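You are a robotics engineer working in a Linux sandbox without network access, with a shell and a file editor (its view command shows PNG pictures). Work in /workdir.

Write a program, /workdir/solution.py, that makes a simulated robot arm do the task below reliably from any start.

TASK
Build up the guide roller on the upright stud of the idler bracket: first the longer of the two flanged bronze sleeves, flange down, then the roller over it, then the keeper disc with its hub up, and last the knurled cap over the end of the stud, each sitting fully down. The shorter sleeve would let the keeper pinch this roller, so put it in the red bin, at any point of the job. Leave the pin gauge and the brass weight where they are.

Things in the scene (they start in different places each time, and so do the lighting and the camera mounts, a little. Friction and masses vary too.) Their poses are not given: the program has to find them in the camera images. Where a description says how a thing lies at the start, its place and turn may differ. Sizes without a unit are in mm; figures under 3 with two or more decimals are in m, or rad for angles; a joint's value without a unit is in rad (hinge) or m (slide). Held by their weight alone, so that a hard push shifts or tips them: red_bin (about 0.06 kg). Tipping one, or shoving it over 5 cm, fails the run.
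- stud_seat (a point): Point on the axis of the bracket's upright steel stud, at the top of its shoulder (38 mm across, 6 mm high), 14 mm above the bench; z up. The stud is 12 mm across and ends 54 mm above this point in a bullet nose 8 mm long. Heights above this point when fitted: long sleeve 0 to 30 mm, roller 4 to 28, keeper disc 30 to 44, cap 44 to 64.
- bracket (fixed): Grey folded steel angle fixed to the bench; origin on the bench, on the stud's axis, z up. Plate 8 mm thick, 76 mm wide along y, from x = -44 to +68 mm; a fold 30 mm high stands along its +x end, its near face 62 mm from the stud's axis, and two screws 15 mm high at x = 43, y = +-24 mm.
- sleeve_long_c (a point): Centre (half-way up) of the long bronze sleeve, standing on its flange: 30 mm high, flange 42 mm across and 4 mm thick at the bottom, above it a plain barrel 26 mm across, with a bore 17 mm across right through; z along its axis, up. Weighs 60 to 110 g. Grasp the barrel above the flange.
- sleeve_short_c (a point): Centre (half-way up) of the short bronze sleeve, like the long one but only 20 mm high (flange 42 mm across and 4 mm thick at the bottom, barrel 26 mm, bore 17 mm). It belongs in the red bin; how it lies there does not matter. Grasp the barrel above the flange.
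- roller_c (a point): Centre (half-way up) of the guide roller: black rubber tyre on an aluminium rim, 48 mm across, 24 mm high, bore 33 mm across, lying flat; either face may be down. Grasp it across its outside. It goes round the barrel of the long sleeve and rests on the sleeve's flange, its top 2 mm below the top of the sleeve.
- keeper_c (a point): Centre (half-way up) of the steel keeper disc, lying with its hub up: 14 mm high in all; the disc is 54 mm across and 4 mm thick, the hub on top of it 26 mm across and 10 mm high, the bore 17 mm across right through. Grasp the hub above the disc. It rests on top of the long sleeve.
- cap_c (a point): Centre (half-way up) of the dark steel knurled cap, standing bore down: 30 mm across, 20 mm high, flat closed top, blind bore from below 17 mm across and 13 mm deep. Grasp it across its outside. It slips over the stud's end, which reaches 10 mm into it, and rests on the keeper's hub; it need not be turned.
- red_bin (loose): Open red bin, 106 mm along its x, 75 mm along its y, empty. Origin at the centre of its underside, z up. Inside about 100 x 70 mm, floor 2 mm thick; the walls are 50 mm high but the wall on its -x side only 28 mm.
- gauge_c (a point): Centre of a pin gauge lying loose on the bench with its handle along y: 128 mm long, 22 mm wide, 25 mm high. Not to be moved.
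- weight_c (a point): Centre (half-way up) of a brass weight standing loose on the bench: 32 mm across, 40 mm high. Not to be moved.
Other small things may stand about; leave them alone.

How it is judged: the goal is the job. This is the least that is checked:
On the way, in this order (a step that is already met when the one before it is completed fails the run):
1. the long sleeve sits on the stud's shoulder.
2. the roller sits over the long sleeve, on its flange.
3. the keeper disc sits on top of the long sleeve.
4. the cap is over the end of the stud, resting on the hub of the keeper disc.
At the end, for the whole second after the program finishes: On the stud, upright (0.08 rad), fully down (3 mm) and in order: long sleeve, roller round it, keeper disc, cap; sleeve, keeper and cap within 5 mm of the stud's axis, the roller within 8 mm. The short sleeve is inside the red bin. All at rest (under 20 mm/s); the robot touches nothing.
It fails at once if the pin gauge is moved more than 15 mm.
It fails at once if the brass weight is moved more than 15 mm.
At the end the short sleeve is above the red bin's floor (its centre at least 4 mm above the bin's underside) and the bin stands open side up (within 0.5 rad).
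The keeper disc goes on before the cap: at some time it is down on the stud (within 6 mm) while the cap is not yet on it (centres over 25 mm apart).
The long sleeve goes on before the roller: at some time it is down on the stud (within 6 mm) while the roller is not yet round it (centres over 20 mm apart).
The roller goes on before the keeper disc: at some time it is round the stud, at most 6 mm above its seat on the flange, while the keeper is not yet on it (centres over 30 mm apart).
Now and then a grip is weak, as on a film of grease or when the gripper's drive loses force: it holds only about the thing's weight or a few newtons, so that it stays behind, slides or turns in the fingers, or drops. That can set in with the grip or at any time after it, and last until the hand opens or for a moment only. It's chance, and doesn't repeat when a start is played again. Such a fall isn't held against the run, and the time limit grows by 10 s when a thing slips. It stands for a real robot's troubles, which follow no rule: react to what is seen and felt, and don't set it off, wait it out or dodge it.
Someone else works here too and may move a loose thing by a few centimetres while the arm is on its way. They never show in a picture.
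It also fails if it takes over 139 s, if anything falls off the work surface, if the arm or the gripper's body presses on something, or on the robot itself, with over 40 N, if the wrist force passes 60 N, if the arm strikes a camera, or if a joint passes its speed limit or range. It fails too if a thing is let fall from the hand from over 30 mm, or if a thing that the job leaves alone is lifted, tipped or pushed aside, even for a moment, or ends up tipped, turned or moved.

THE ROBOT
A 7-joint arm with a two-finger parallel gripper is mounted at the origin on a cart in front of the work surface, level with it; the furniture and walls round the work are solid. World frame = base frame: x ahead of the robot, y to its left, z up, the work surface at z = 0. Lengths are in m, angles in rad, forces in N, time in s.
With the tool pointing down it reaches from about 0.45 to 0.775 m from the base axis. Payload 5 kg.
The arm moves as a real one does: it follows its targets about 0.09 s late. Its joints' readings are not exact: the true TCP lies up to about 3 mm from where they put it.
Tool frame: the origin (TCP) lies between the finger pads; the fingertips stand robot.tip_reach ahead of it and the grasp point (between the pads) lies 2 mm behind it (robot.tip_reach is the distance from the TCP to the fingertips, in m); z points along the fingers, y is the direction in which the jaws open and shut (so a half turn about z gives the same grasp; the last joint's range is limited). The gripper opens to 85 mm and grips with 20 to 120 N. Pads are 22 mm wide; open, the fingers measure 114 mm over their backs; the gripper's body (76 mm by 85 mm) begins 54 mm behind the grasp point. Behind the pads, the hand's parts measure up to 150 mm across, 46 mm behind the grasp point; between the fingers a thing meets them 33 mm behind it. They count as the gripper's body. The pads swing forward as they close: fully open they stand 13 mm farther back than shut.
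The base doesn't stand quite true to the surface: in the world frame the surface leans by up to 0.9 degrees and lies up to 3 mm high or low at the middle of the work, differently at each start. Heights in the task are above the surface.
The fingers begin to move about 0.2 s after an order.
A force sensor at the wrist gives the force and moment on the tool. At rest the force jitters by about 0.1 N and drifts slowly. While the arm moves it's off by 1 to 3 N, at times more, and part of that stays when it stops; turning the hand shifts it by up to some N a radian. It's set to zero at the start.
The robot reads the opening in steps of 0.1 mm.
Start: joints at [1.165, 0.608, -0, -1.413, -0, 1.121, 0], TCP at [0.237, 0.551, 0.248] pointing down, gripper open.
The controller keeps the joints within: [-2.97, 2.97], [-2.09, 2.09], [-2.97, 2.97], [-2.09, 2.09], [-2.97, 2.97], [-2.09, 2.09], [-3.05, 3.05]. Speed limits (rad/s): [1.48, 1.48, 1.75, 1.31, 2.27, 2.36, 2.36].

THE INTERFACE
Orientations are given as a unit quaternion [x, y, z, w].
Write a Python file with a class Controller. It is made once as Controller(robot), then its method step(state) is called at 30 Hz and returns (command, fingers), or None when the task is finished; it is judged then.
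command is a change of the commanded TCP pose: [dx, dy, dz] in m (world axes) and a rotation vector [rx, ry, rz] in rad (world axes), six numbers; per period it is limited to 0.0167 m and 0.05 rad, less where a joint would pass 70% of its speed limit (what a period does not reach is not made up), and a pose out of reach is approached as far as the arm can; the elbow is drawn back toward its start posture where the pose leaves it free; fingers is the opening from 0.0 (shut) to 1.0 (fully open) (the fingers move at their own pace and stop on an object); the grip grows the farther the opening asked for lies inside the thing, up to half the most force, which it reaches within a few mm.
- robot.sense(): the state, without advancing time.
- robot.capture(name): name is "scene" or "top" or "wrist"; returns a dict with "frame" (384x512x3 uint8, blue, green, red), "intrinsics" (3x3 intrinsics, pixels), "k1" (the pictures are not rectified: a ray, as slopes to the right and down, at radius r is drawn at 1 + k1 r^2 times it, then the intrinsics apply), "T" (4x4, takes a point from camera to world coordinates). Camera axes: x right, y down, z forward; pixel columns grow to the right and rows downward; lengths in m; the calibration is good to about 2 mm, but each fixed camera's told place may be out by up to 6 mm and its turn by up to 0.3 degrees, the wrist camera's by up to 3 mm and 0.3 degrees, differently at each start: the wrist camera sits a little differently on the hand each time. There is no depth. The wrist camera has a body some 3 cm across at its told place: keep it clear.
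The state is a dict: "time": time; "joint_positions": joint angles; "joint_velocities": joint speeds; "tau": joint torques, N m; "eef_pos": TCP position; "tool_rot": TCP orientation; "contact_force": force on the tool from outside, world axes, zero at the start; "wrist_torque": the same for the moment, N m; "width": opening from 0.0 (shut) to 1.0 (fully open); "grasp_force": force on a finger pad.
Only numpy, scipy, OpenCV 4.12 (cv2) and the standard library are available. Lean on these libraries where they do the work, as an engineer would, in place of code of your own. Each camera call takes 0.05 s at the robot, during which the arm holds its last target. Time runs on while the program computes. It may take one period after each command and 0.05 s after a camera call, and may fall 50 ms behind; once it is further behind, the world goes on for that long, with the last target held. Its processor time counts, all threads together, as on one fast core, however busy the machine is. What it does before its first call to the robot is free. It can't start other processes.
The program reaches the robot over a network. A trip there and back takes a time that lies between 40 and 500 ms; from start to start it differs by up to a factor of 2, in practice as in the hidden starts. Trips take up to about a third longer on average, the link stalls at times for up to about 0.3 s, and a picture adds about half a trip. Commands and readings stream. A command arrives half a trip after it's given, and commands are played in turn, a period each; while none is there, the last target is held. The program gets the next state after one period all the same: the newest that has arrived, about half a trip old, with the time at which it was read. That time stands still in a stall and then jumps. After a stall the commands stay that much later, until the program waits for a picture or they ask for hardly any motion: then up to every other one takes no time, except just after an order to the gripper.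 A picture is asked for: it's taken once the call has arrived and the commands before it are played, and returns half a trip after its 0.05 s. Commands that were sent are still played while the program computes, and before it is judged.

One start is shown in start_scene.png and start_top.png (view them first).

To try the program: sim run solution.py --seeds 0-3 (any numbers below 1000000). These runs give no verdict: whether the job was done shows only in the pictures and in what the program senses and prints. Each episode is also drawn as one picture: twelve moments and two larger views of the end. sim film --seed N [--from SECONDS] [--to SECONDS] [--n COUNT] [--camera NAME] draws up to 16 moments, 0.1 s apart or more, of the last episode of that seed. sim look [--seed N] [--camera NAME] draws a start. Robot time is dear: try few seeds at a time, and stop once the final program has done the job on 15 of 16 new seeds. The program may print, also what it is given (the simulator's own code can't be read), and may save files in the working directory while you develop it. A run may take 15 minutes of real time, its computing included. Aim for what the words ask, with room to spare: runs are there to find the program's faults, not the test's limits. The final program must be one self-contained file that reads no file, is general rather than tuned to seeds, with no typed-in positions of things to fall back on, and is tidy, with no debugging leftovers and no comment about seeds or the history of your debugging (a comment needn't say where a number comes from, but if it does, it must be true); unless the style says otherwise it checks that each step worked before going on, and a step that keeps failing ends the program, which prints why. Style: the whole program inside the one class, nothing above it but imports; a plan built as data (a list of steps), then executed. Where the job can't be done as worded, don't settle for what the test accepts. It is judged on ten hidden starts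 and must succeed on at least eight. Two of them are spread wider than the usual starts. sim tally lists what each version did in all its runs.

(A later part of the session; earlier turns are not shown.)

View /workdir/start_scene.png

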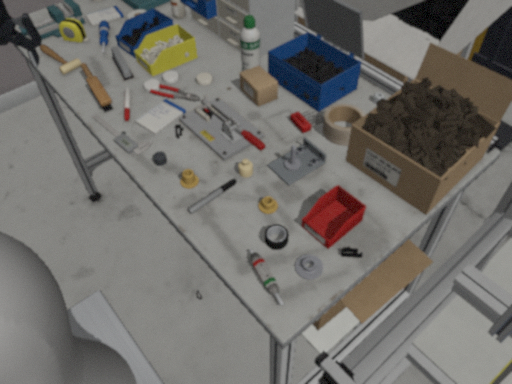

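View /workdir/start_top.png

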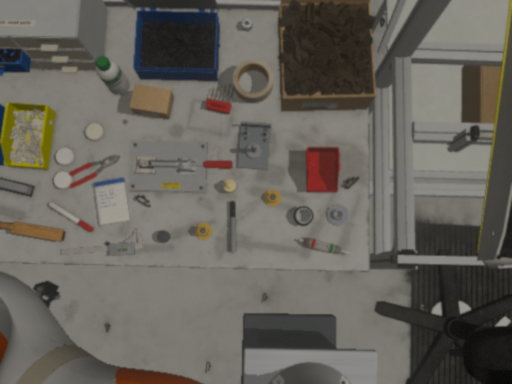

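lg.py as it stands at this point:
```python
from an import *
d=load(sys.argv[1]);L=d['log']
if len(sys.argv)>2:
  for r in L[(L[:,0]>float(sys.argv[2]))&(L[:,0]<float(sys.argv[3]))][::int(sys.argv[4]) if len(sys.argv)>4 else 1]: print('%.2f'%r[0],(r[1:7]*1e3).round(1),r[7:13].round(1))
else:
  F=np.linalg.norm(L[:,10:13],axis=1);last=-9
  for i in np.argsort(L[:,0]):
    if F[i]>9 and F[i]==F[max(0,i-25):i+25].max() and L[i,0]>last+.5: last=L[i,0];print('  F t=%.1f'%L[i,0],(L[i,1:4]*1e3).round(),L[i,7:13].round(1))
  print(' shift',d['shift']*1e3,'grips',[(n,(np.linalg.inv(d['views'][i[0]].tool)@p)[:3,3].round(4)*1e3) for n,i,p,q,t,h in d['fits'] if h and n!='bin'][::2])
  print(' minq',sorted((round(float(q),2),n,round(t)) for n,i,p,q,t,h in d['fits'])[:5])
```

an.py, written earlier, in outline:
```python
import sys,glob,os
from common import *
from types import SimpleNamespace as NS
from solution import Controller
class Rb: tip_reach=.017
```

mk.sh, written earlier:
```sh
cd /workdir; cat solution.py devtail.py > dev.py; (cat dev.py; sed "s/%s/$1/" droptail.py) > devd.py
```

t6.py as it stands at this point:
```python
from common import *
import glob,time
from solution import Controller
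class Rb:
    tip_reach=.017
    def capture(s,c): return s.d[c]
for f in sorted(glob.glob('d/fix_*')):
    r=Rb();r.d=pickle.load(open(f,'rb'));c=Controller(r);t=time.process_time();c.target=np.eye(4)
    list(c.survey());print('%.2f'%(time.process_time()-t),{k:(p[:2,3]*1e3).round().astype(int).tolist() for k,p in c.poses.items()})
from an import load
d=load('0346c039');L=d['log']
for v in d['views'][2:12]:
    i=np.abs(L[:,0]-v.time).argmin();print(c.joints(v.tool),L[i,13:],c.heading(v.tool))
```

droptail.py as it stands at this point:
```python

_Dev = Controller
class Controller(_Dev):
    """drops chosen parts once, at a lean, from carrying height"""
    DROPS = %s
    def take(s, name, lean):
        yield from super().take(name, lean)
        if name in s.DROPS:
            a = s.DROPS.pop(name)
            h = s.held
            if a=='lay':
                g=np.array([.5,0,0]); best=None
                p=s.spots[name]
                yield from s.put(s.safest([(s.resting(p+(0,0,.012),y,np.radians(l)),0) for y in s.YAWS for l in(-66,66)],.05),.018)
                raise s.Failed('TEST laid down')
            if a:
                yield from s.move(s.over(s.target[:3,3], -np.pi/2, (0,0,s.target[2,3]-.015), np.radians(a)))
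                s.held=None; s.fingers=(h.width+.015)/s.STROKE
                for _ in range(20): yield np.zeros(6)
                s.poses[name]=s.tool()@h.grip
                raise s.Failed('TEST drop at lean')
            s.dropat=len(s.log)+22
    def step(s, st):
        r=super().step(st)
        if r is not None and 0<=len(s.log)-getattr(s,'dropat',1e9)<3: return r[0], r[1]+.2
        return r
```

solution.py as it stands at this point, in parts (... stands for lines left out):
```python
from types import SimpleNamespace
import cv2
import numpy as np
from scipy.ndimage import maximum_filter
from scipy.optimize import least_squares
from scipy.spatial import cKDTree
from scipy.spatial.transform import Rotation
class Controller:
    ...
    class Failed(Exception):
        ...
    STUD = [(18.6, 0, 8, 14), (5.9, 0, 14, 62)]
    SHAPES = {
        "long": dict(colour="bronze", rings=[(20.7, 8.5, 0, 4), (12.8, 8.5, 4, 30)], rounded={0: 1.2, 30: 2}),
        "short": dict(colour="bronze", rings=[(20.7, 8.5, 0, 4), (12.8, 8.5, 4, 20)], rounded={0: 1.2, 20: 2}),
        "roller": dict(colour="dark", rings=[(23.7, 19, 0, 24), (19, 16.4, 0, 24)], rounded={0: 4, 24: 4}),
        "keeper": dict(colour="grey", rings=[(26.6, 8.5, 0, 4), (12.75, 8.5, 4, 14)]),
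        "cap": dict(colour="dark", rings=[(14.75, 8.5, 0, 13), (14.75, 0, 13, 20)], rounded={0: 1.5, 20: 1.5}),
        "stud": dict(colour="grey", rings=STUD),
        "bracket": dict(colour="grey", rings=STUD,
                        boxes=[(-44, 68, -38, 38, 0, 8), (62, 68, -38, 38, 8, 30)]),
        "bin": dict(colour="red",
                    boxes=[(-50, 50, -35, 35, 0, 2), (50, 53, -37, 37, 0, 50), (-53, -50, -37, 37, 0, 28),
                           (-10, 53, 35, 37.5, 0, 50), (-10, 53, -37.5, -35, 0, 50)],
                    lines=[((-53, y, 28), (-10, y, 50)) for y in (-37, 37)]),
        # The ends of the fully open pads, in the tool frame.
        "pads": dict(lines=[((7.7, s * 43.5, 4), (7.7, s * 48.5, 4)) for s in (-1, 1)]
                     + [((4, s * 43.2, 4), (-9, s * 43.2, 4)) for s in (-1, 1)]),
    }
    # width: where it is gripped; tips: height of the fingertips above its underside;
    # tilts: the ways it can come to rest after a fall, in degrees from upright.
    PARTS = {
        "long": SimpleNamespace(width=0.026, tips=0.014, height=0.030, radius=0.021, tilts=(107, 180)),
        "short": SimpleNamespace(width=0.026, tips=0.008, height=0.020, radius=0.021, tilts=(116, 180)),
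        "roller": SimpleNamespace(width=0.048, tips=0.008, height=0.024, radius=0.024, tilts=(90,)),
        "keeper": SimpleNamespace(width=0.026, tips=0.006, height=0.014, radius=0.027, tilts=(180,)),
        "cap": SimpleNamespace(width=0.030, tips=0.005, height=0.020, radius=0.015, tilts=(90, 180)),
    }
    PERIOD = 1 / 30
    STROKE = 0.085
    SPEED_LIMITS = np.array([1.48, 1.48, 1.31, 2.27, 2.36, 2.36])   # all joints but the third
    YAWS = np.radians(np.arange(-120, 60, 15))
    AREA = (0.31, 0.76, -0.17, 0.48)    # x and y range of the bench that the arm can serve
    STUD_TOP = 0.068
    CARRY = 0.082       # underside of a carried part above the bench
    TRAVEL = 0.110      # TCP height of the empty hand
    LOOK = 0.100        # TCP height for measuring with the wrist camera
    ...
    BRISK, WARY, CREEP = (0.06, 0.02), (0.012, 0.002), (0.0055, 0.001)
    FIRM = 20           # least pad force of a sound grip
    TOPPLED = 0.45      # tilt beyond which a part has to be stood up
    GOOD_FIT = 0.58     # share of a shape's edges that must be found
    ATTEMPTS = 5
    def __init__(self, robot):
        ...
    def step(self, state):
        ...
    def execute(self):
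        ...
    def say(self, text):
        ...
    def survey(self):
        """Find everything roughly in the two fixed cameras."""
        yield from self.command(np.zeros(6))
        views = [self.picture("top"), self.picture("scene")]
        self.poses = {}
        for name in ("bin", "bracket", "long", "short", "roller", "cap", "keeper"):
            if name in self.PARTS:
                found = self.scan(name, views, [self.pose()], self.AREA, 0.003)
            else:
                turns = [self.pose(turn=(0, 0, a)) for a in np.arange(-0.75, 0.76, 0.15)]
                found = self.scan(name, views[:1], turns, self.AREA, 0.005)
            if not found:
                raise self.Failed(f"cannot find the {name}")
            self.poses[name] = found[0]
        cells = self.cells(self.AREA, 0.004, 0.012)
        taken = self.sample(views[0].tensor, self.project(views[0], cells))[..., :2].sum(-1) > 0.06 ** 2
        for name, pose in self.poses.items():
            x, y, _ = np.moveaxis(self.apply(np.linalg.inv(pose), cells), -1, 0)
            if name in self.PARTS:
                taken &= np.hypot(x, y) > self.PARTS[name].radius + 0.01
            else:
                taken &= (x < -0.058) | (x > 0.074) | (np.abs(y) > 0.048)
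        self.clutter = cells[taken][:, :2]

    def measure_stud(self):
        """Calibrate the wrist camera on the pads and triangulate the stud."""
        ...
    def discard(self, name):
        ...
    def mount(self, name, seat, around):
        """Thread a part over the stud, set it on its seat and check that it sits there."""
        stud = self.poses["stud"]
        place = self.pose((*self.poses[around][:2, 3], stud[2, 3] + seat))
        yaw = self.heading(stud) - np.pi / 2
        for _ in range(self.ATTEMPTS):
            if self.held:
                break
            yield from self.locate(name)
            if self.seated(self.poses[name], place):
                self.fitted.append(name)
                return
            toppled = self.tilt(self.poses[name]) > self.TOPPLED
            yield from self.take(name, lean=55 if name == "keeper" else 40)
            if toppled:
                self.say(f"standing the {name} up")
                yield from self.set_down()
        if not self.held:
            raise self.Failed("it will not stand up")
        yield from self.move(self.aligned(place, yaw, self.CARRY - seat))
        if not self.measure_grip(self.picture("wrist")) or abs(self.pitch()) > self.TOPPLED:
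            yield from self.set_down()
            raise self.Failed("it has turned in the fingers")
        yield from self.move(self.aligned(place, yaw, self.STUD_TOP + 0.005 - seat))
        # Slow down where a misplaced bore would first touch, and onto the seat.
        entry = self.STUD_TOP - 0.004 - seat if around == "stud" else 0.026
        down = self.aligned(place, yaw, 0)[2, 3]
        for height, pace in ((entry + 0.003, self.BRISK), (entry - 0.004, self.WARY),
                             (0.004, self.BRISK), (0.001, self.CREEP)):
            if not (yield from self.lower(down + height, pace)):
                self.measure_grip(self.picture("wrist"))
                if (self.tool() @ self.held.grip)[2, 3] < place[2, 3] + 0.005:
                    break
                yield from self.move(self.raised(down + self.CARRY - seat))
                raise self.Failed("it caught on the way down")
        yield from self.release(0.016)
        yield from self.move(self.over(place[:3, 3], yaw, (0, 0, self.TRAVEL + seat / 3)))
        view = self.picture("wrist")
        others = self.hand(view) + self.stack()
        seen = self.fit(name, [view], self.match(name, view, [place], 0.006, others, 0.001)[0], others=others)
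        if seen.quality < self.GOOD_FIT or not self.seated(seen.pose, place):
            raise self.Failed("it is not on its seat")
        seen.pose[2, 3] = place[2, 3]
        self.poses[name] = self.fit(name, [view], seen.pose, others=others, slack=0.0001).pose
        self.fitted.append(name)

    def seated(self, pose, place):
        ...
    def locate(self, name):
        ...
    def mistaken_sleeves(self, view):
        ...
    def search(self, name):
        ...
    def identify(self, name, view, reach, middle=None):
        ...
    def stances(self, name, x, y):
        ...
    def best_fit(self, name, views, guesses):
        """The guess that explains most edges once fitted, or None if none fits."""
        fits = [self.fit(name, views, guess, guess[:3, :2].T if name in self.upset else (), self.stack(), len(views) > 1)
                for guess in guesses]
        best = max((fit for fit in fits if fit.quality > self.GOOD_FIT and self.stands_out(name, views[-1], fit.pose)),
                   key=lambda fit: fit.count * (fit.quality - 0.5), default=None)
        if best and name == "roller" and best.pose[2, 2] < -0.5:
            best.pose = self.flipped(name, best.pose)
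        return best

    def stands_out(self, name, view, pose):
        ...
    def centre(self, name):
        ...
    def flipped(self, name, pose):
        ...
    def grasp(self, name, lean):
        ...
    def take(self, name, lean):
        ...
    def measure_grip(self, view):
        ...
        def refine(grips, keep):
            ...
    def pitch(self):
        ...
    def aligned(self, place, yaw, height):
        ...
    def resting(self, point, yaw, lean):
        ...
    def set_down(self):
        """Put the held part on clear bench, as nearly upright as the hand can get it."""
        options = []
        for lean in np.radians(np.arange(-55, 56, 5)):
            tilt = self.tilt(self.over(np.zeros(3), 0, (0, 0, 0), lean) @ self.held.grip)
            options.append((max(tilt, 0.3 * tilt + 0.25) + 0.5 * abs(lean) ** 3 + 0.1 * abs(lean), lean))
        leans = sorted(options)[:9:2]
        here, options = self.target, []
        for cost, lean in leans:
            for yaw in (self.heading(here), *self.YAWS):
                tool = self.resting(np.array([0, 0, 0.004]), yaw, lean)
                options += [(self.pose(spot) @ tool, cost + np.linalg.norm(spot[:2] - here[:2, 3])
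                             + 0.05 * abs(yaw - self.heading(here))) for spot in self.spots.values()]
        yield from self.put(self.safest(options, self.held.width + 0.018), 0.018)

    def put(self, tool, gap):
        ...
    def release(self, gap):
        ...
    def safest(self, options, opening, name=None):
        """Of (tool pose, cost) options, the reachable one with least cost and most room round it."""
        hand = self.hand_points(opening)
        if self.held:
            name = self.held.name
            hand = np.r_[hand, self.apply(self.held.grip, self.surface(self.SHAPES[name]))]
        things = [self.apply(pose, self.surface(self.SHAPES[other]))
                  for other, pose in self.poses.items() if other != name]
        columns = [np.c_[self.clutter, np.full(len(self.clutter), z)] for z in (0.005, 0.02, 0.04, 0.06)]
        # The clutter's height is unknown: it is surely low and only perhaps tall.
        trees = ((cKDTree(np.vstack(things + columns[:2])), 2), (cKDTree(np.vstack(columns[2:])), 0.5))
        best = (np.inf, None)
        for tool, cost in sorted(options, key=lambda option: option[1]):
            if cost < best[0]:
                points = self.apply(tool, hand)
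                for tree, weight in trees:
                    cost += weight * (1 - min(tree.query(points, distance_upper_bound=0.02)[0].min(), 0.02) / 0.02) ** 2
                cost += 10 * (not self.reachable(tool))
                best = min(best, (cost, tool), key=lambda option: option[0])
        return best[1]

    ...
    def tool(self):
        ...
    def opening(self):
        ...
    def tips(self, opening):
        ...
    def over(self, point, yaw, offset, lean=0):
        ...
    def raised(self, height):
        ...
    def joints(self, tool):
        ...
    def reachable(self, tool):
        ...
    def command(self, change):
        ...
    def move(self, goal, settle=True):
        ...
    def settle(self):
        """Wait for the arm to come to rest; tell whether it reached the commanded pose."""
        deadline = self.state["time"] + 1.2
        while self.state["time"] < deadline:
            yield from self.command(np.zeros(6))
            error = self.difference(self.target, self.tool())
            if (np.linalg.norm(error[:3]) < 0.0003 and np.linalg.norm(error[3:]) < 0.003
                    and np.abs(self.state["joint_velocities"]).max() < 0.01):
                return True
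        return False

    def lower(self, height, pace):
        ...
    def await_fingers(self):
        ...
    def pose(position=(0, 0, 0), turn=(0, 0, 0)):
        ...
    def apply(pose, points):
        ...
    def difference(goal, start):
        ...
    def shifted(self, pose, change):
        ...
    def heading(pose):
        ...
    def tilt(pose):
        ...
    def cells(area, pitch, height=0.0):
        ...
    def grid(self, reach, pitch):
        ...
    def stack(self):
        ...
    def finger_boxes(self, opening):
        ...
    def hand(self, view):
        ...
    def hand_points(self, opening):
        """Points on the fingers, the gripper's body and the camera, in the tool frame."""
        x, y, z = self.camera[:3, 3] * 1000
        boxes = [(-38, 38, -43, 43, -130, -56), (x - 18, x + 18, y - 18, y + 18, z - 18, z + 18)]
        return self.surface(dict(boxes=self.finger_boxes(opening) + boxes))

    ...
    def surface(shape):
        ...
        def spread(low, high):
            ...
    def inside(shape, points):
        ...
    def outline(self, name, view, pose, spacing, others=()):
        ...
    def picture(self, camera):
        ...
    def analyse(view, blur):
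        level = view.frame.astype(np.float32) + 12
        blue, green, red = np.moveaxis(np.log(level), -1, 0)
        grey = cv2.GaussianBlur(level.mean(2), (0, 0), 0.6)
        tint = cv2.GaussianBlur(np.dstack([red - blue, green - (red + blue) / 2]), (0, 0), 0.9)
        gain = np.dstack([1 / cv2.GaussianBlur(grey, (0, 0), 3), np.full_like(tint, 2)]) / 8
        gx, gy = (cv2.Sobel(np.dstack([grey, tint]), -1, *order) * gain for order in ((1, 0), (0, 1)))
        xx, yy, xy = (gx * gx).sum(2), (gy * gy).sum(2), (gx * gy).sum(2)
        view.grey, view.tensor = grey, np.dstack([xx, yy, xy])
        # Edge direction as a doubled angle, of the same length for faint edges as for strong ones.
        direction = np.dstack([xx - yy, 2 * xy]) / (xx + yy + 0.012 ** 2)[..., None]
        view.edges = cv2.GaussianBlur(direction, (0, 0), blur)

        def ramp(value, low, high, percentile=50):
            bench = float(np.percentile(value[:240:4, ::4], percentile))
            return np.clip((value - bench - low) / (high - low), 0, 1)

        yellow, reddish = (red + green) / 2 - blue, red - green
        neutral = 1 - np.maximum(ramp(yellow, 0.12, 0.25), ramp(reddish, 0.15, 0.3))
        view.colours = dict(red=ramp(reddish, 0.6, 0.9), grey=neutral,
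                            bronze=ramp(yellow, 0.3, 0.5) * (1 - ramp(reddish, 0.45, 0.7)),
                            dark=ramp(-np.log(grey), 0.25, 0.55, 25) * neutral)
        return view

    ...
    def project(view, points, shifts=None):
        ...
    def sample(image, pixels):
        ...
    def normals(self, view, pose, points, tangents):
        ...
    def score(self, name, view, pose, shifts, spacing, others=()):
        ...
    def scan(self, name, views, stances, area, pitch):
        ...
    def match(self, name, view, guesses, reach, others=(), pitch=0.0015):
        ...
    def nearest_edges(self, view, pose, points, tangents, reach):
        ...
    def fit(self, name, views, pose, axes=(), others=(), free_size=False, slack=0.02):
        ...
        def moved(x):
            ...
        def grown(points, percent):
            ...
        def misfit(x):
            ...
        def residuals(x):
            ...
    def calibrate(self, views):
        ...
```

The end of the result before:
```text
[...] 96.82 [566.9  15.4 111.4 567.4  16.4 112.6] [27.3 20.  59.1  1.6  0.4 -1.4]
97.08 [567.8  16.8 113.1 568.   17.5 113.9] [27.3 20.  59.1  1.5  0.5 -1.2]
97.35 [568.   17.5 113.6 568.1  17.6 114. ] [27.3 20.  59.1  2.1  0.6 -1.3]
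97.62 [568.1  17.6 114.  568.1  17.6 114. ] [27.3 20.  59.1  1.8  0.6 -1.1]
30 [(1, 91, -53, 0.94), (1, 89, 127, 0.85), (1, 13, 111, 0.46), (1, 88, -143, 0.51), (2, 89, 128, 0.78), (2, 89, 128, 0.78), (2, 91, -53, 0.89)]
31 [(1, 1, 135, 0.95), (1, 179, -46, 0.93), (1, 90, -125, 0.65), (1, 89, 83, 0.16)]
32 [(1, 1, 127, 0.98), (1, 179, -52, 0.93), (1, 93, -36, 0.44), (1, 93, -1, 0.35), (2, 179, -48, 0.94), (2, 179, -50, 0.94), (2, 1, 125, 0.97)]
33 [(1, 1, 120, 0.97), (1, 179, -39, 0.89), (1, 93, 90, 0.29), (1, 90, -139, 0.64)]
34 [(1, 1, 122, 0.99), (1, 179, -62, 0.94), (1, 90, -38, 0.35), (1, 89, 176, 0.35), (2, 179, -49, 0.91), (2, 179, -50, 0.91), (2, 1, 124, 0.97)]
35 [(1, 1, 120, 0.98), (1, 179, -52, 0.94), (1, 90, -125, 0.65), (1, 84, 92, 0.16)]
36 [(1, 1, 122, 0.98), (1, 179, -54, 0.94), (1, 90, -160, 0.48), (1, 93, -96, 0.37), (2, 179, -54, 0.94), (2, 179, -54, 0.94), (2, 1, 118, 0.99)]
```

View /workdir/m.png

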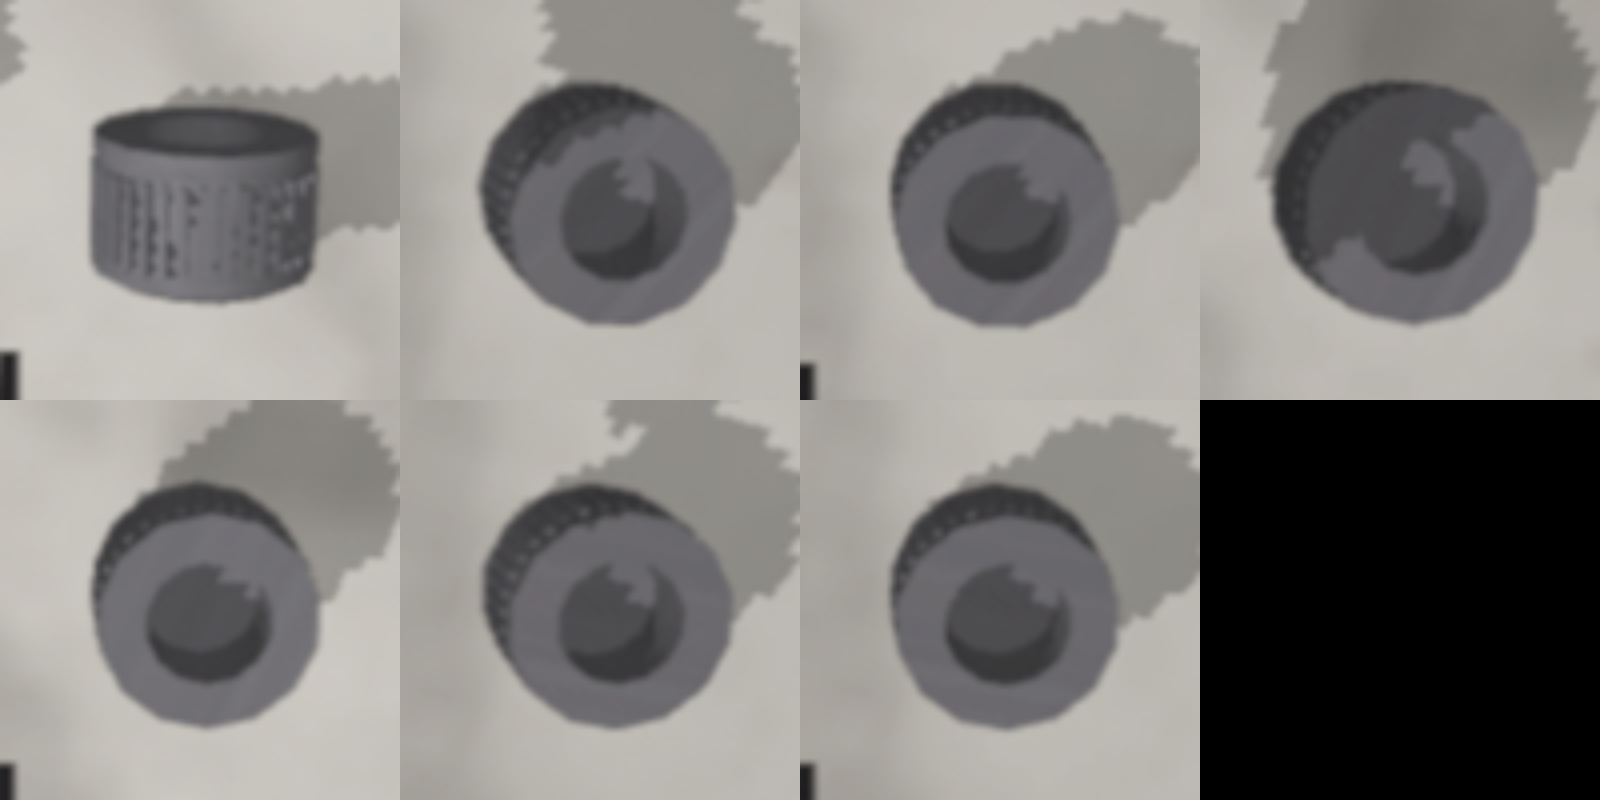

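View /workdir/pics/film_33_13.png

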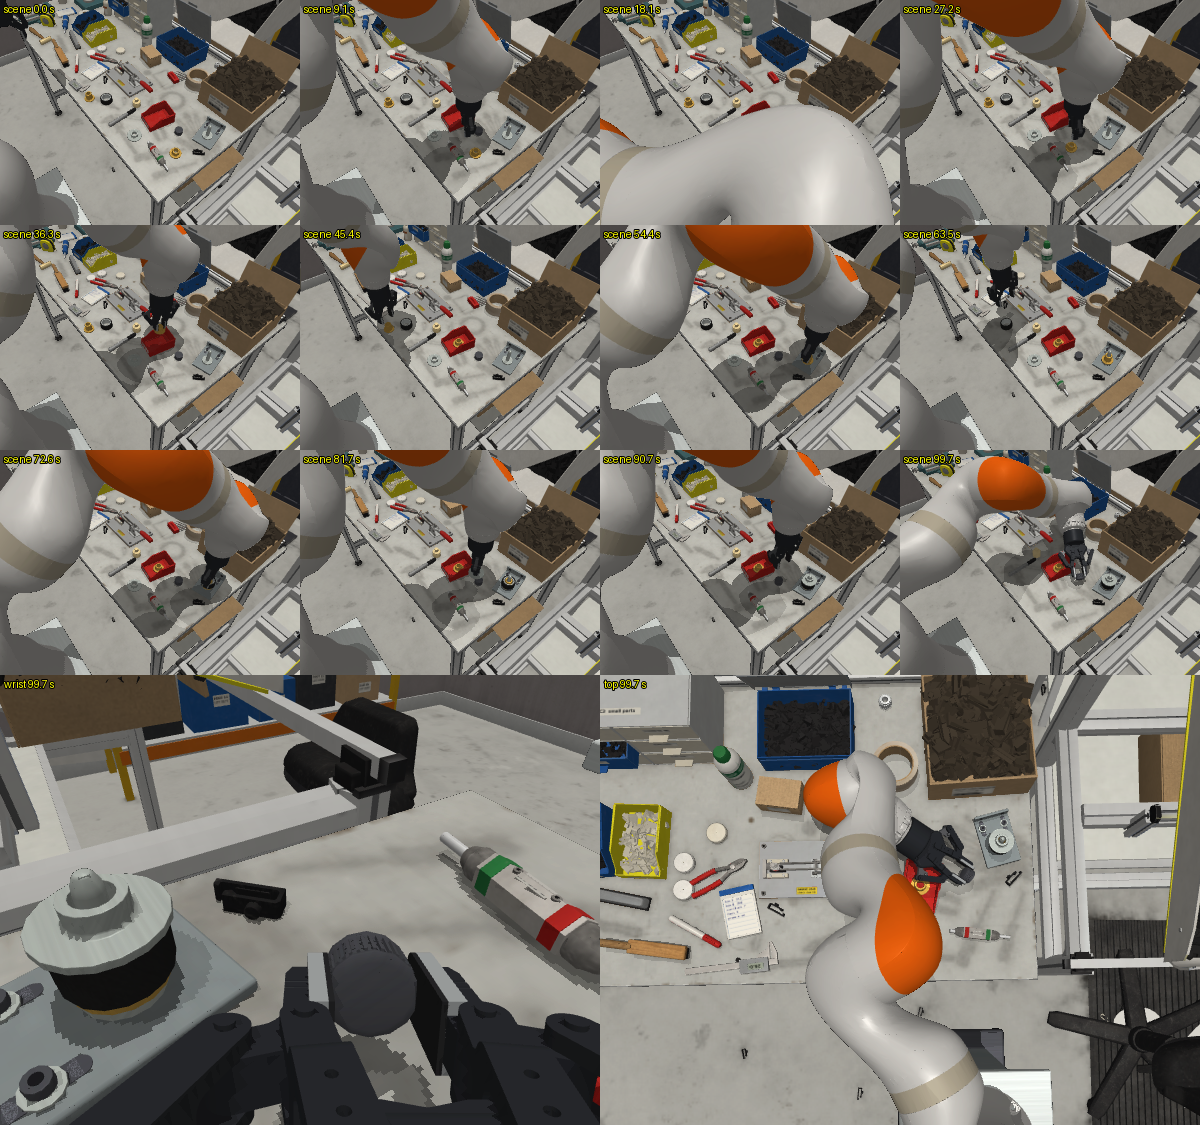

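```bash
cd /workdir; python3 lg.py 03608e10 59.6 61.9 5; python3 lg.py 035f53a0 51.9 60 9; python3 - <<'E'
from an import *
d=load('035f53a0');L=d['log']
for t in np.arange(110,120,.5):
    r=L[np.abs(L[:,0]-t).argmin()];q=r[13:]
    R=Rot.from_euler('ZYZ',[q[0],q[1],q[2]])*Rot.from_euler('YZ',[-q[3],q[4]])*Rot.from_euler('YZ',[q[5],q[6]])
    print(t,(r[1:4]*1e3).round(),r[7:10].round(1),R.as_matrix()[:,2].round(2))
E
sim film --seed 11 --from 111.5 --to 119 --n 12 --camera wrist
```

```bash
cd /workdir; ls -t pics | head -3; cp pics/$(ls -t pics | head -1) m.png
```

View /workdir/m.png

```text
59.64 [439.4 307.4  26.9 439.4 307.4  26.9] [66.  41.9  0.   1.3  0.4  0.1]
59.80 [439.4 307.4  26.9 439.4 307.4  26.9] [49.2 38.   0.   1.3  0.3 -0.1]
59.97 [439.6 307.5  27.3 439.4 307.4  26.9] [45.5 38.  58.2 -1.8 -2.1 20.1]
60.14 [439.4 307.4  26.9 439.4 307.4  26.9] [46.4 38.   8.6  1.6  0.4  0.3]
60.30 [439.4 307.4  26.9 439.4 307.4  26.9] [46.4 38.   7.7  1.6  0.2  0.2]
60.48 [439.4 307.4  26.9 439.4 307.4  26.9] [46.4 38.   7.7  1.5  0.3  0.2]
60.64 [439.4 307.4  26.9 439.4 307.4  26.9] [46.4 38.   7.7  1.6  0.3  0.2]
60.77 [439.4 307.4  26.9 439.4 307.4  26.9] [46.4 38.   7.7  1.7  0.3  0.3]
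60.98 [439.4 307.4  26.9 439.4 307.4  26.9] [46.4 38.   7.7  1.7  0.3  0.3]
61.13 [439.4 307.4  26.9 439.4 307.4  26.9] [46.4 38.   7.7  1.7  0.4  0.2]
61.31 [439.4 307.4  26.9 439.4 307.4  26.9] [46.4 66.   7.7  1.5  0.3  0.4]
61.48 [439.4 307.4  26.9 439.4 307.4  26.9] [46.4 66.   7.7  1.5  0.4  0.2]
61.64 [439.4 307.4  26.9 439.4 307.4  26.9] [59.5 66.   0.   1.5  0.2  0.2]
61.81 [439.4 307.4  26.9 439.4 307.4  26.9] [65.9 66.   0.   1.4  0.1  0.1]
51.92 [627.6 150.4 105.5 627.6 150.4 105.4] [45.  38.  61.4 -0.4  0.8 -0.6]
52.41 [627.7 150.4 100.8 627.7 150.3  96.5] [45.  38.  61.4  0.2  0.7 -0.8]
52.71 [627.7 150.3  96.5 627.7 150.3  96.5] [45.  38.  61.4 -0.   1.  -0.9]
53.02 [627.7 150.3  96.5 627.7 150.3  96.5] [45.  38.  61.4 -0.1  0.9 -0.9]
53.31 [627.6 150.3  96.5 627.7 150.3  96.5] [45.  38.  61.4  0.1  0.9 -0.7]
53.58 [627.7 150.3  96.5 627.7 150.3  96.5] [45.  38.  61.4  0.1  1.  -0.8]
53.91 [627.6 150.4  96.5 627.7 150.3  88.5] [45.  38.  61.4 -0.1  1.3 -0.8]
54.22 [627.8 150.4  93.2 627.7 150.3  73.2] [45.  38.  61.4 -0.2  1.  -0.4]
54.52 [627.6 150.3  76.4 627.7 150.3  70.5] [45.  38.  61.4 -0.1  1.2 -0.1]
54.81 [627.6 150.3  70.5 627.7 150.3  68.5] [45.  38.  61.4 -0.   0.6 -0.3]
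55.12 [627.7 150.3  69.5 627.7 150.3  67.5] [45.  38.  61.4 -0.   0.7 -0.4]
55.42 [627.7 150.4  68.3 627.7 150.3  66.3] [45.  38.  61.4 -0.   0.8  0. ]
55.72 [627.6 150.3  66.5 627.7 150.3  64.5] [45.  38.  61.4  0.1  0.7 -0.4]
56.02 [627.6 150.3  64.6 627.7 150.3  63.5] [45.  38.  61.4 -0.1  0.6 -0.8]
56.32 [627.6 150.3  63.5 627.7 150.3  55.5] [45.  38.  61.4  0.1  0.8 -0.7]
56.60 [627.8 150.4  61.1 627.7 150.3  45.5] [45.  38.  61.4 -0.2  1.   0.7]
56.92 [627.5 150.3  45.6 627.7 150.3  45.1] [45.  38.  61.4 -0.3  0.7 -1. ]
57.21 [627.7 150.3  45.5 627.7 150.3  44.5] [45.  38.  61.4 -0.1  0.7 -0.3]
57.52 [627.7 150.3  44.5 627.7 150.3  43.5] [45.  38.  61.4 -0.3  0.9 -0.4]
57.82 [627.6 150.3  43.6 627.7 150.3  42.6] [45.  38.  61.4 -0.3  1.1 -0.8]
58.11 [627.7 150.3  43.  627.7 150.3  42.5] [45.  38.  61.4 -0.1  1.1 -0.5]
58.42 [627.6 150.3  42.5 627.7 150.3  42.5] [45.  64.  61.4 -0.   1.1 -0.6]
58.71 [627.7 150.3  42.5 627.7 150.3  42.5] [57.  64.   0.   0.1  1.   0.3]
59.02 [627.7 150.3  42.5 627.7 150.3  46. ] [64.  64.   0.   0.1  0.9  0.2]
59.31 [627.6 150.3  43.  627.7 150.3  94.2] [64.  64.   0.  -0.1  1.1 -0.4]
59.61 [627.7 150.3  78.6 627.7 150.3 110.5] [64.  64.   0.  -0.1  0.6  0.2]
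59.91 [627.8 150.4 110.1 627.8 150.1 116. ] [64.  64.   0.   0.   0.6  0.2]
110.0 [404. 279. 100.] [48. 48.  0.] [-0.02  0.22 -0.97]
110.5 [404. 277. 100.] [48. 48.  0.] [-0.    0.47 -0.88]
111.0 [404. 277. 100.] [48. 48.  0.] [ 0.    0.5  -0.87]
111.5 [404. 277.  46.] [48. 48.  0.] [-0.    0.5  -0.87]
112.0 [404. 277.  23.] [48.  31.7  0. ] [-0.    0.5  -0.87]
112.5 [404. 277.  23.] [27.2 20.  58. ] [ 0.    0.5  -0.87]
113.0 [404. 277.  37.] [27.1 20.  59.1] [-0.    0.5  -0.87]
113.5 [405. 277. 106.] [27.1 20.  59.1] [ 0.    0.5  -0.87]
114.0 [404. 277. 107.] [27.1 20.  59.1] [ 0.    0.5  -0.87]
114.5 [406. 276. 107.] [27.1 20.  59.1] [-0.    0.36 -0.93]
115.0 [408. 275. 108.] [27.1 20.  59.1] [-0.    0.09 -1.  ]
115.5 [411. 274. 109.] [27.1 20.  59.1] [-0.   -0.17 -0.99]
116.0 [411. 273. 109.] [27.1 20.  59.1] [ 0.   -0.26 -0.97]
116.5 [411. 273. 109.] [27.1 20.  59.1] [-0.   -0.26 -0.97]
117.0 [411. 273. 102.] [27.1 20.  59.1] [ 0.   -0.26 -0.97]
117.5 [411. 273.  72.] [27.1 20.  59.1] [ 0.   -0.26 -0.97]
118.0 [411. 273.  43.] [27.1 20.  59.1] [ 0.   -0.26 -0.97]
118.5 [411. 273.  32.] [27.1 20.  59.1] [-0.   -0.26 -0.97]
119.0 [411. 273.  31.] [39.1 48.   0. ] [ 0.   -0.26 -0.97]
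119.5 [411. 273.  34.] [48. 48.  0.] [-0.   -0.26 -0.97]
picture: /workdir/pics/part_1_11.png
```

```text
part_1_11.png
film_33_13.png
film_32_11.png
```

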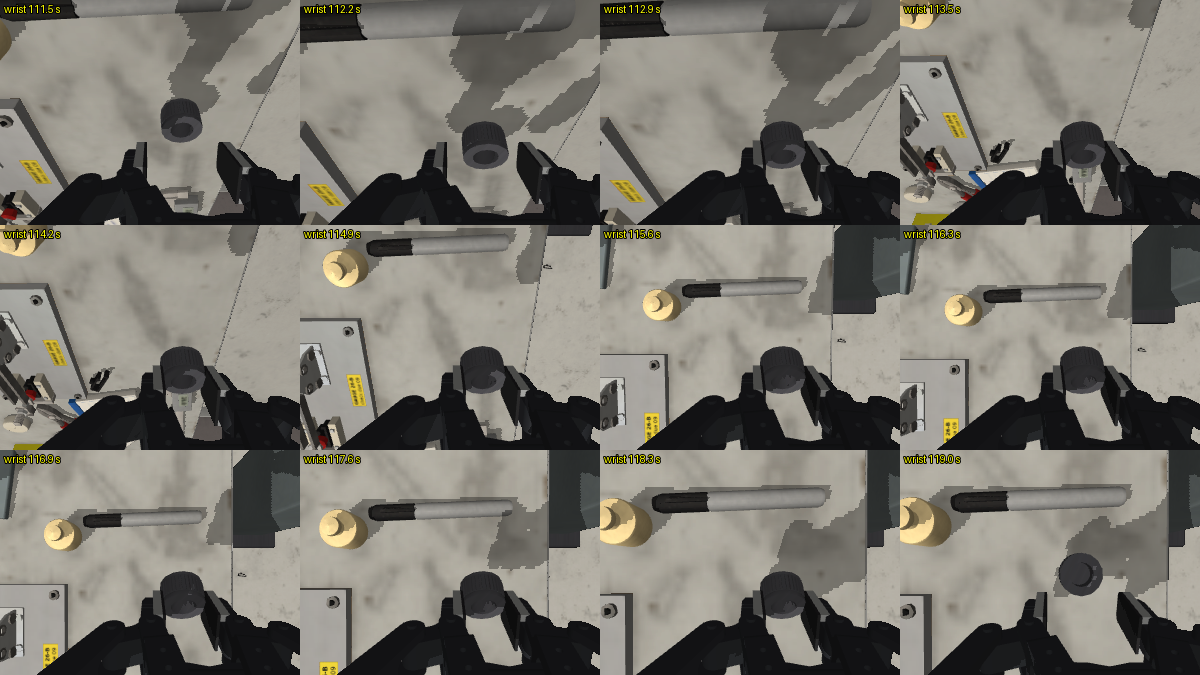

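```bash
cd /workdir; cat > t10.py <<'E'
from an import *
d=load('035f53a0');C.poses={'stud':[p for n,i,p,*_ in d['fits'] if n=='stud'][-1]}
V={}
def view(i):
    if i not in V: V[i]=C.analyse(d['views'][i],1.5)
    return V[i]
for rings,rd in [([(14.75,8.5,0,13),(14.75,0,13,20)],{0:1.5,20:1.5}),([(14.6,8.5,0,13),(14.6,0,13,20)],{20:2}),([(14.7,8.5,0,13),(14.7,0,13,20)],{0:.7,20:2.5})]:
  C.SHAPES['cap']=dict(colour='dark',rings=rings,rounded=rd);print(rd)
  for n,ids,p,q,t,h in {tuple(x[1]):x for x in d['fits'] if x[0]=='cap' and len(x[1])==2}.values():
    for vs in ([ids[0]],[ids[1]],ids):
      s=''
      for g in (p,C.flipped('cap',p)):
        r=C.fit('cap',[view(i) for i in vs],g,g[:3,:2].T,free_size=len(vs)>1);s+=' | tilt %3.0f q %.2f n %d in %d z %.1f'%(np.degrees(C.tilt(r.pose)),r.quality,r.count,r.quality*r.count,C.apply(r.pose,np.array([0,0,.01]))[2]*1e3)
      print('  ',vs,s)
E
python3 t10.py
```

```text
{0: 1.5, 20: 1.5}
   [24]  | tilt   1 q 0.99 n 142 in 140 z 10.2 | tilt 179 q 0.68 n 208 in 142 z 10.5
   [25]  | tilt   1 q 0.97 n 144 in 139 z 10.7 | tilt 179 q 0.70 n 210 in 146 z 10.9
   [24, 25]  | tilt   1 q 0.98 n 286 in 281 z 8.7 | tilt 179 q 0.69 n 419 in 291 z 8.7
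   [29]  | tilt  91 q 0.85 n 147 in 124 z 12.7 | tilt  89 q 0.79 n 191 in 151 z 12.6
   [30]  | tilt  91 q 0.94 n 147 in 138 z 12.4 | tilt  89 q 0.84 n 191 in 160 z 12.2
   [29, 30]  | tilt  92 q 0.89 n 294 in 263 z 14.1 | tilt  89 q 0.77 n 382 in 296 z 14.2
   [31]  | tilt   1 q 0.95 n 145 in 138 z 10.0 | tilt 179 q 0.94 n 208 in 195 z 9.2
   [32]  | tilt   1 q 0.99 n 145 in 143 z 9.8 | tilt 179 q 0.93 n 210 in 196 z 8.9
   [31, 32]  | tilt   1 q 0.97 n 290 in 281 z 9.2 | tilt 179 q 0.94 n 418 in 391 z 8.9
   [33]  | tilt   1 q 0.96 n 144 in 138 z 10.1 | tilt 179 q 0.89 n 209 in 187 z 9.3
   [34]  | tilt   1 q 0.99 n 144 in 142 z 10.0 | tilt 179 q 0.94 n 208 in 195 z 9.1
   [33, 34]  | tilt   1 q 0.97 n 288 in 280 z 9.1 | tilt 179 q 0.91 n 417 in 378 z 8.7
   [35]  | tilt   1 q 0.99 n 145 in 143 z 10.4 | tilt 179 q 0.94 n 209 in 196 z 9.5
   [36]  | tilt   1 q 0.98 n 145 in 142 z 10.0 | tilt 179 q 0.94 n 209 in 197 z 8.9
   [35, 36]  | tilt   1 q 0.99 n 290 in 287 z 9.6 | tilt 179 q 0.94 n 418 in 395 z 9.1
{20: 2}
   [24]  | tilt   1 q 1.00 n 139 in 139 z 12.7 | tilt 179 q 0.68 n 206 in 140 z 10.8
   [25]  | tilt   2 q 0.96 n 142 in 137 z 13.1 | tilt 179 q 0.68 n 208 in 142 z 11.3
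   [24, 25]  | tilt   1 q 0.98 n 282 in 276 z 9.4 | tilt 179 q 0.69 n 415 in 287 z 7.8
   [29]  | tilt  90 q 0.76 n 146 in 111 z 7.5 | tilt  88 q 0.73 n 190 in 139 z 14.2
   [30]  | tilt  90 q 0.79 n 146 in 116 z 6.9 | tilt  88 q 0.81 n 190 in 154 z 13.1
   [29, 30]  | tilt  93 q 0.70 n 292 in 204 z 13.9 | tilt  88 q 0.75 n 380 in 284 z 15.1
   [31]  | tilt   0 q 0.94 n 143 in 135 z 12.1 | tilt 179 q 0.93 n 206 in 191 z 9.3
   [32]  | tilt   0 q 0.99 n 143 in 141 z 12.0 | tilt 179 q 0.93 n 208 in 193 z 9.3
   [31, 32]  | tilt   0 q 0.95 n 287 in 274 z 9.9 | tilt 179 q 0.93 n 414 in 384 z 8.2
   [33]  | tilt   1 q 0.96 n 142 in 137 z 12.3 | tilt 179 q 0.90 n 207 in 186 z 9.5
   [34]  | tilt   0 q 0.98 n 142 in 139 z 12.1 | tilt 179 q 0.94 n 206 in 193 z 9.3
   [33, 34]  | tilt   0 q 0.97 n 285 in 277 z 9.7 | tilt 179 q 0.91 n 414 in 378 z 7.9
   [35]  | tilt   0 q 0.98 n 143 in 140 z 12.3 | tilt 179 q 0.93 n 207 in 192 z 9.5
   [36]  | tilt   0 q 0.99 n 143 in 141 z 12.0 | tilt 179 q 0.94 n 208 in 196 z 9.4
   [35, 36]  | tilt   0 q 0.98 n 286 in 281 z 10.3 | tilt 179 q 0.94 n 414 in 389 z 8.6
{0: 0.7, 20: 2.5}
   [24]  | tilt   1 q 0.99 n 139 in 138 z 11.9 | tilt 179 q 0.69 n 207 in 143 z 10.3
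   [25]  | tilt   1 q 0.96 n 142 in 137 z 12.4 | tilt 179 q 0.69 n 208 in 143 z 11.0
   [24, 25]  | tilt   1 q 0.98 n 281 in 274 z 9.6 | tilt 179 q 0.69 n 415 in 285 z 8.1
   [29]  | tilt  90 q 0.75 n 146 in 110 z 9.8 | tilt  89 q 0.78 n 190 in 148 z 14.8
   [30]  | tilt  89 q 0.81 n 146 in 118 z 9.6 | tilt  88 q 0.84 n 190 in 159 z 14.8
   [29, 30]  | tilt  92 q 0.83 n 292 in 243 z 13.7 | tilt  88 q 0.80 n 380 in 305 z 15.1
   [31]  | tilt   1 q 0.96 n 143 in 137 z 11.7 | tilt 179 q 0.93 n 207 in 192 z 9.4
   [32]  | tilt   1 q 0.99 n 143 in 141 z 11.5 | tilt 179 q 0.93 n 208 in 194 z 9.0
   [31, 32]  | tilt   1 q 0.97 n 286 in 278 z 10.1 | tilt 178 q 0.93 n 413 in 385 z 8.4
   [33]  | tilt   1 q 0.97 n 142 in 138 z 11.8 | tilt 179 q 0.90 n 207 in 186 z 9.4
   [34]  | tilt   1 q 0.99 n 142 in 140 z 11.7 | tilt 179 q 0.94 n 207 in 195 z 9.2
   [33, 34]  | tilt   1 q 0.98 n 285 in 278 z 9.8 | tilt 179 q 0.93 n 414 in 383 z 8.1
   [35]  | tilt   1 q 0.98 n 143 in 140 z 12.1 | tilt 179 q 0.94 n 207 in 195 z 9.6
   [36]  | tilt   1 q 0.99 n 143 in 141 z 11.6 | tilt 179 q 0.94 n 207 in 195 z 9.2
   [35, 36]  | tilt   1 q 0.98 n 286 in 280 z 10.4 | tilt 179 q 0.94 n 414 in 389 z 8.7
```

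```bash
cd /workdir; python3 - <<'E'
s=open('solution.py').read()
def rep(a,b,n=1):
    global s
    assert s.count(a)==n,(s.count(a),a); s=s.replace(a,b)
rep("fit.count * (fit.quality - 0.5)","fit.count * (fit.quality - 0.25)")
a=s.index('    # width: where it is gripped');b=s.index('    PERIOD =')
s=s[:a]+'''    # width: where it is gripped; tips: height of the fingertips above its underside. In degrees
    # from upright, tilts: the other ways it can rest; rights: from where it falls back upright.
    PARTS = {
        "long": SimpleNamespace(width=0.026, tips=0.014, height=0.030, radius=0.021, tilts=(107, 180), rights=42),
        "short": SimpleNamespace(width=0.026, tips=0.008, height=0.020, radius=0.021, tilts=(116, 180), rights=50),
        "roller": SimpleNamespace(width=0.048, tips=0.008, height=0.024, radius=0.024, tilts=(90,), rights=38),
        "keeper": SimpleNamespace(width=0.026, tips=0.006, height=0.014, radius=0.027, tilts=(180,), rights=72),
        "cap": SimpleNamespace(width=0.030, tips=0.005, height=0.020, radius=0.015, tilts=(90, 180), rights=30),
    }
'''+s[b:]
rep('''        "stud": dict(colour''','''        "weight": dict(colour="brass", rings=[(16, 0, 0, 31), (7, 0, 31, 40)]),
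        "stud": dict(colour''')
rep('''        view.colours = dict(red=ramp(reddish, 0.6, 0.9), grey=neutral,
''','''        view.colours = dict(red=ramp(reddish, 0.6, 0.9), grey=neutral,
                            brass=ramp(yellow, 0.05, 0.2) * (1 - ramp(reddish, 0.15, 0.3)),
''')
rep('''        self.clutter = cells[taken][:, :2]
''','''        self.clutter = cells[taken][:, :2]
        for pose in self.scan("weight", views, [self.pose()], self.AREA, 0.003):
            self.poses["weight"] = pose
''')
a=s.index('        options = []\n        for lean in np.radians');b=s.index('        for cost, lean in leans:')
s=s[:a]+'''        part, here = self.PARTS[self.held.name], self.target
        # A part that is upside down is first laid on its side, if it can rest there.
        upside_down = self.tilt(self.poses[self.held.name]) > 2.4 and len(part.tilts) > 1
        goal = np.radians(108 if upside_down else part.rights)
        leans, options = [], []
        for lean in np.radians(np.arange(-56, 57, 8)):
            tilt = self.tilt(self.over(np.zeros(3), 0, (0, 0, 0), lean) @ self.held.grip)
            leans.append((1.5 * np.clip((tilt - goal) / 0.35, 0, 1) + 0.3 * tilt + 0.25 * abs(lean) ** 2, lean))
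'''+s[b:]
rep("        for cost, lean in leans:","        for cost, lean in sorted(leans)[:8]:")
rep("cost + np.linalg.norm(spot[:2] - here[:2, 3])","cost + 0.5 * np.linalg.norm(spot[:2] - here[:2, 3])")
rep("(cKDTree(np.vstack(things + columns[:2])), 2)","(cKDTree(np.vstack(things + columns[:2])), 4)")
rep("                cost += 10 * (not self.reachable(tool))\n","""                beyond = (points[:, 0] > self.AREA[1] - 0.03) & (points[:, 2] < 0.16)
                cost += 2 * beyond.any() + 10 * (not self.reachable(tool))
""")
rep('''"""Points on the fingers, the gripper's body and the camera, in the tool frame."""''','''"""Points on the fingers, the gripper's body, the camera and the wrist, in the tool frame."""''')
rep("return self.surface(dict(boxes=self.finger_boxes(opening) + boxes))","return self.surface(dict(boxes=self.finger_boxes(opening) + boxes, rings=[(62, 0, -240, -155)]))")
rep('''            if (np.linalg.norm(error[:3]) < 0.0003 and np.linalg.norm(error[3:]) < 0.003
                    and np.abs(self.state["joint_velocities"]).max() < 0.01):
''','''            if np.linalg.norm(error[:3]) < 0.0003 and np.linalg.norm(error[3:]) < 0.003:
''')
rep("self.STUD_TOP + 0.005 - seat))","self.STUD_TOP + 0.007 - seat), settle=False)")
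open('solution.py','w').write(s)
E
sed -i "s/for k,p in c.poses.items()/for k,p in c.poses.items() if k in('weight','keeper')/" t6.py; python3 t6.py | head -16
sed -i "s/for l in(-66,66)\]/for l in(-66,66)]/" droptail.py
sh mk.sh "dict(cap=80)"; sim run devd.py --seeds 11
```

```text
0.70 {'keeper': [394, 286], 'weight': [529, 208]}
0.69 {'keeper': [469, 91], 'weight': [526, 217]}
0.74 {'keeper': [457, 31], 'weight': [535, 205]}
0.70 {'keeper': [376, 280], 'weight': [745, 70]}
0.81 {'keeper': [421, 253], 'weight': [532, 202]}
0.87 {'keeper': [424, 277], 'weight': [532, 214]}
0.68 {'keeper': [400, 265], 'weight': [514, 214]}
0.66 {'keeper': [430, 103], 'weight': [526, 214]}
0.67 {'keeper': [448, 349], 'weight': [526, 205]}
0.66 {'keeper': [442, 109], 'weight': [520, 226]}
0.69 {'keeper': [430, 118], 'weight': [748, 70]}
0.66 {'keeper': [523, -32], 'weight': [532, 211]}
0.70 {'keeper': [400, 286], 'weight': [745, 73]}
0.74 {'keeper': [388, 310], 'weight': [523, 220]}
0.70 {'keeper': [466, -89], 'weight': [520, 214]}
0.71 {'keeper': [382, 370], 'weight': [526, 205]}
seed 11: stopped at 139.01 s: out of time (139.01 s, 16.53 s of it while the program computed)
  peaks (forces smoothed over 0.04 s; joint_speed as a share of its limit): {'wrist_N': 18.25, 'joint_speed': 0.61}
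  printed:
       0.0 s  survey: done
    tag 035f53a0_18234
       4.3 s  measure_stud: done
      18.2 s  discard short: done
      29.8 s  mount long: done
      44.5 s  mount roller: done
      56.0 s  mount keeper: done
      65.5 s  mount cap: TEST drop at lean
      68.0 s  searching for the cap
      81.8 s  searching for the cap
      88.5 s  searching for the cap
      95.2 s  searching for the cap
     101.8 s  searching for the cap
     106.1 s  mount cap: cannot get a steady look at it
     108.1 s  searching for the cap
     116.0 s  searching for the cap
     123.2 s  searching for the cap
     129.6 s  searching for the cap
     136.5 s  searching for the cap
seed 11 drawn, picture: /workdir/pics/film_34_11.png
1 run
```

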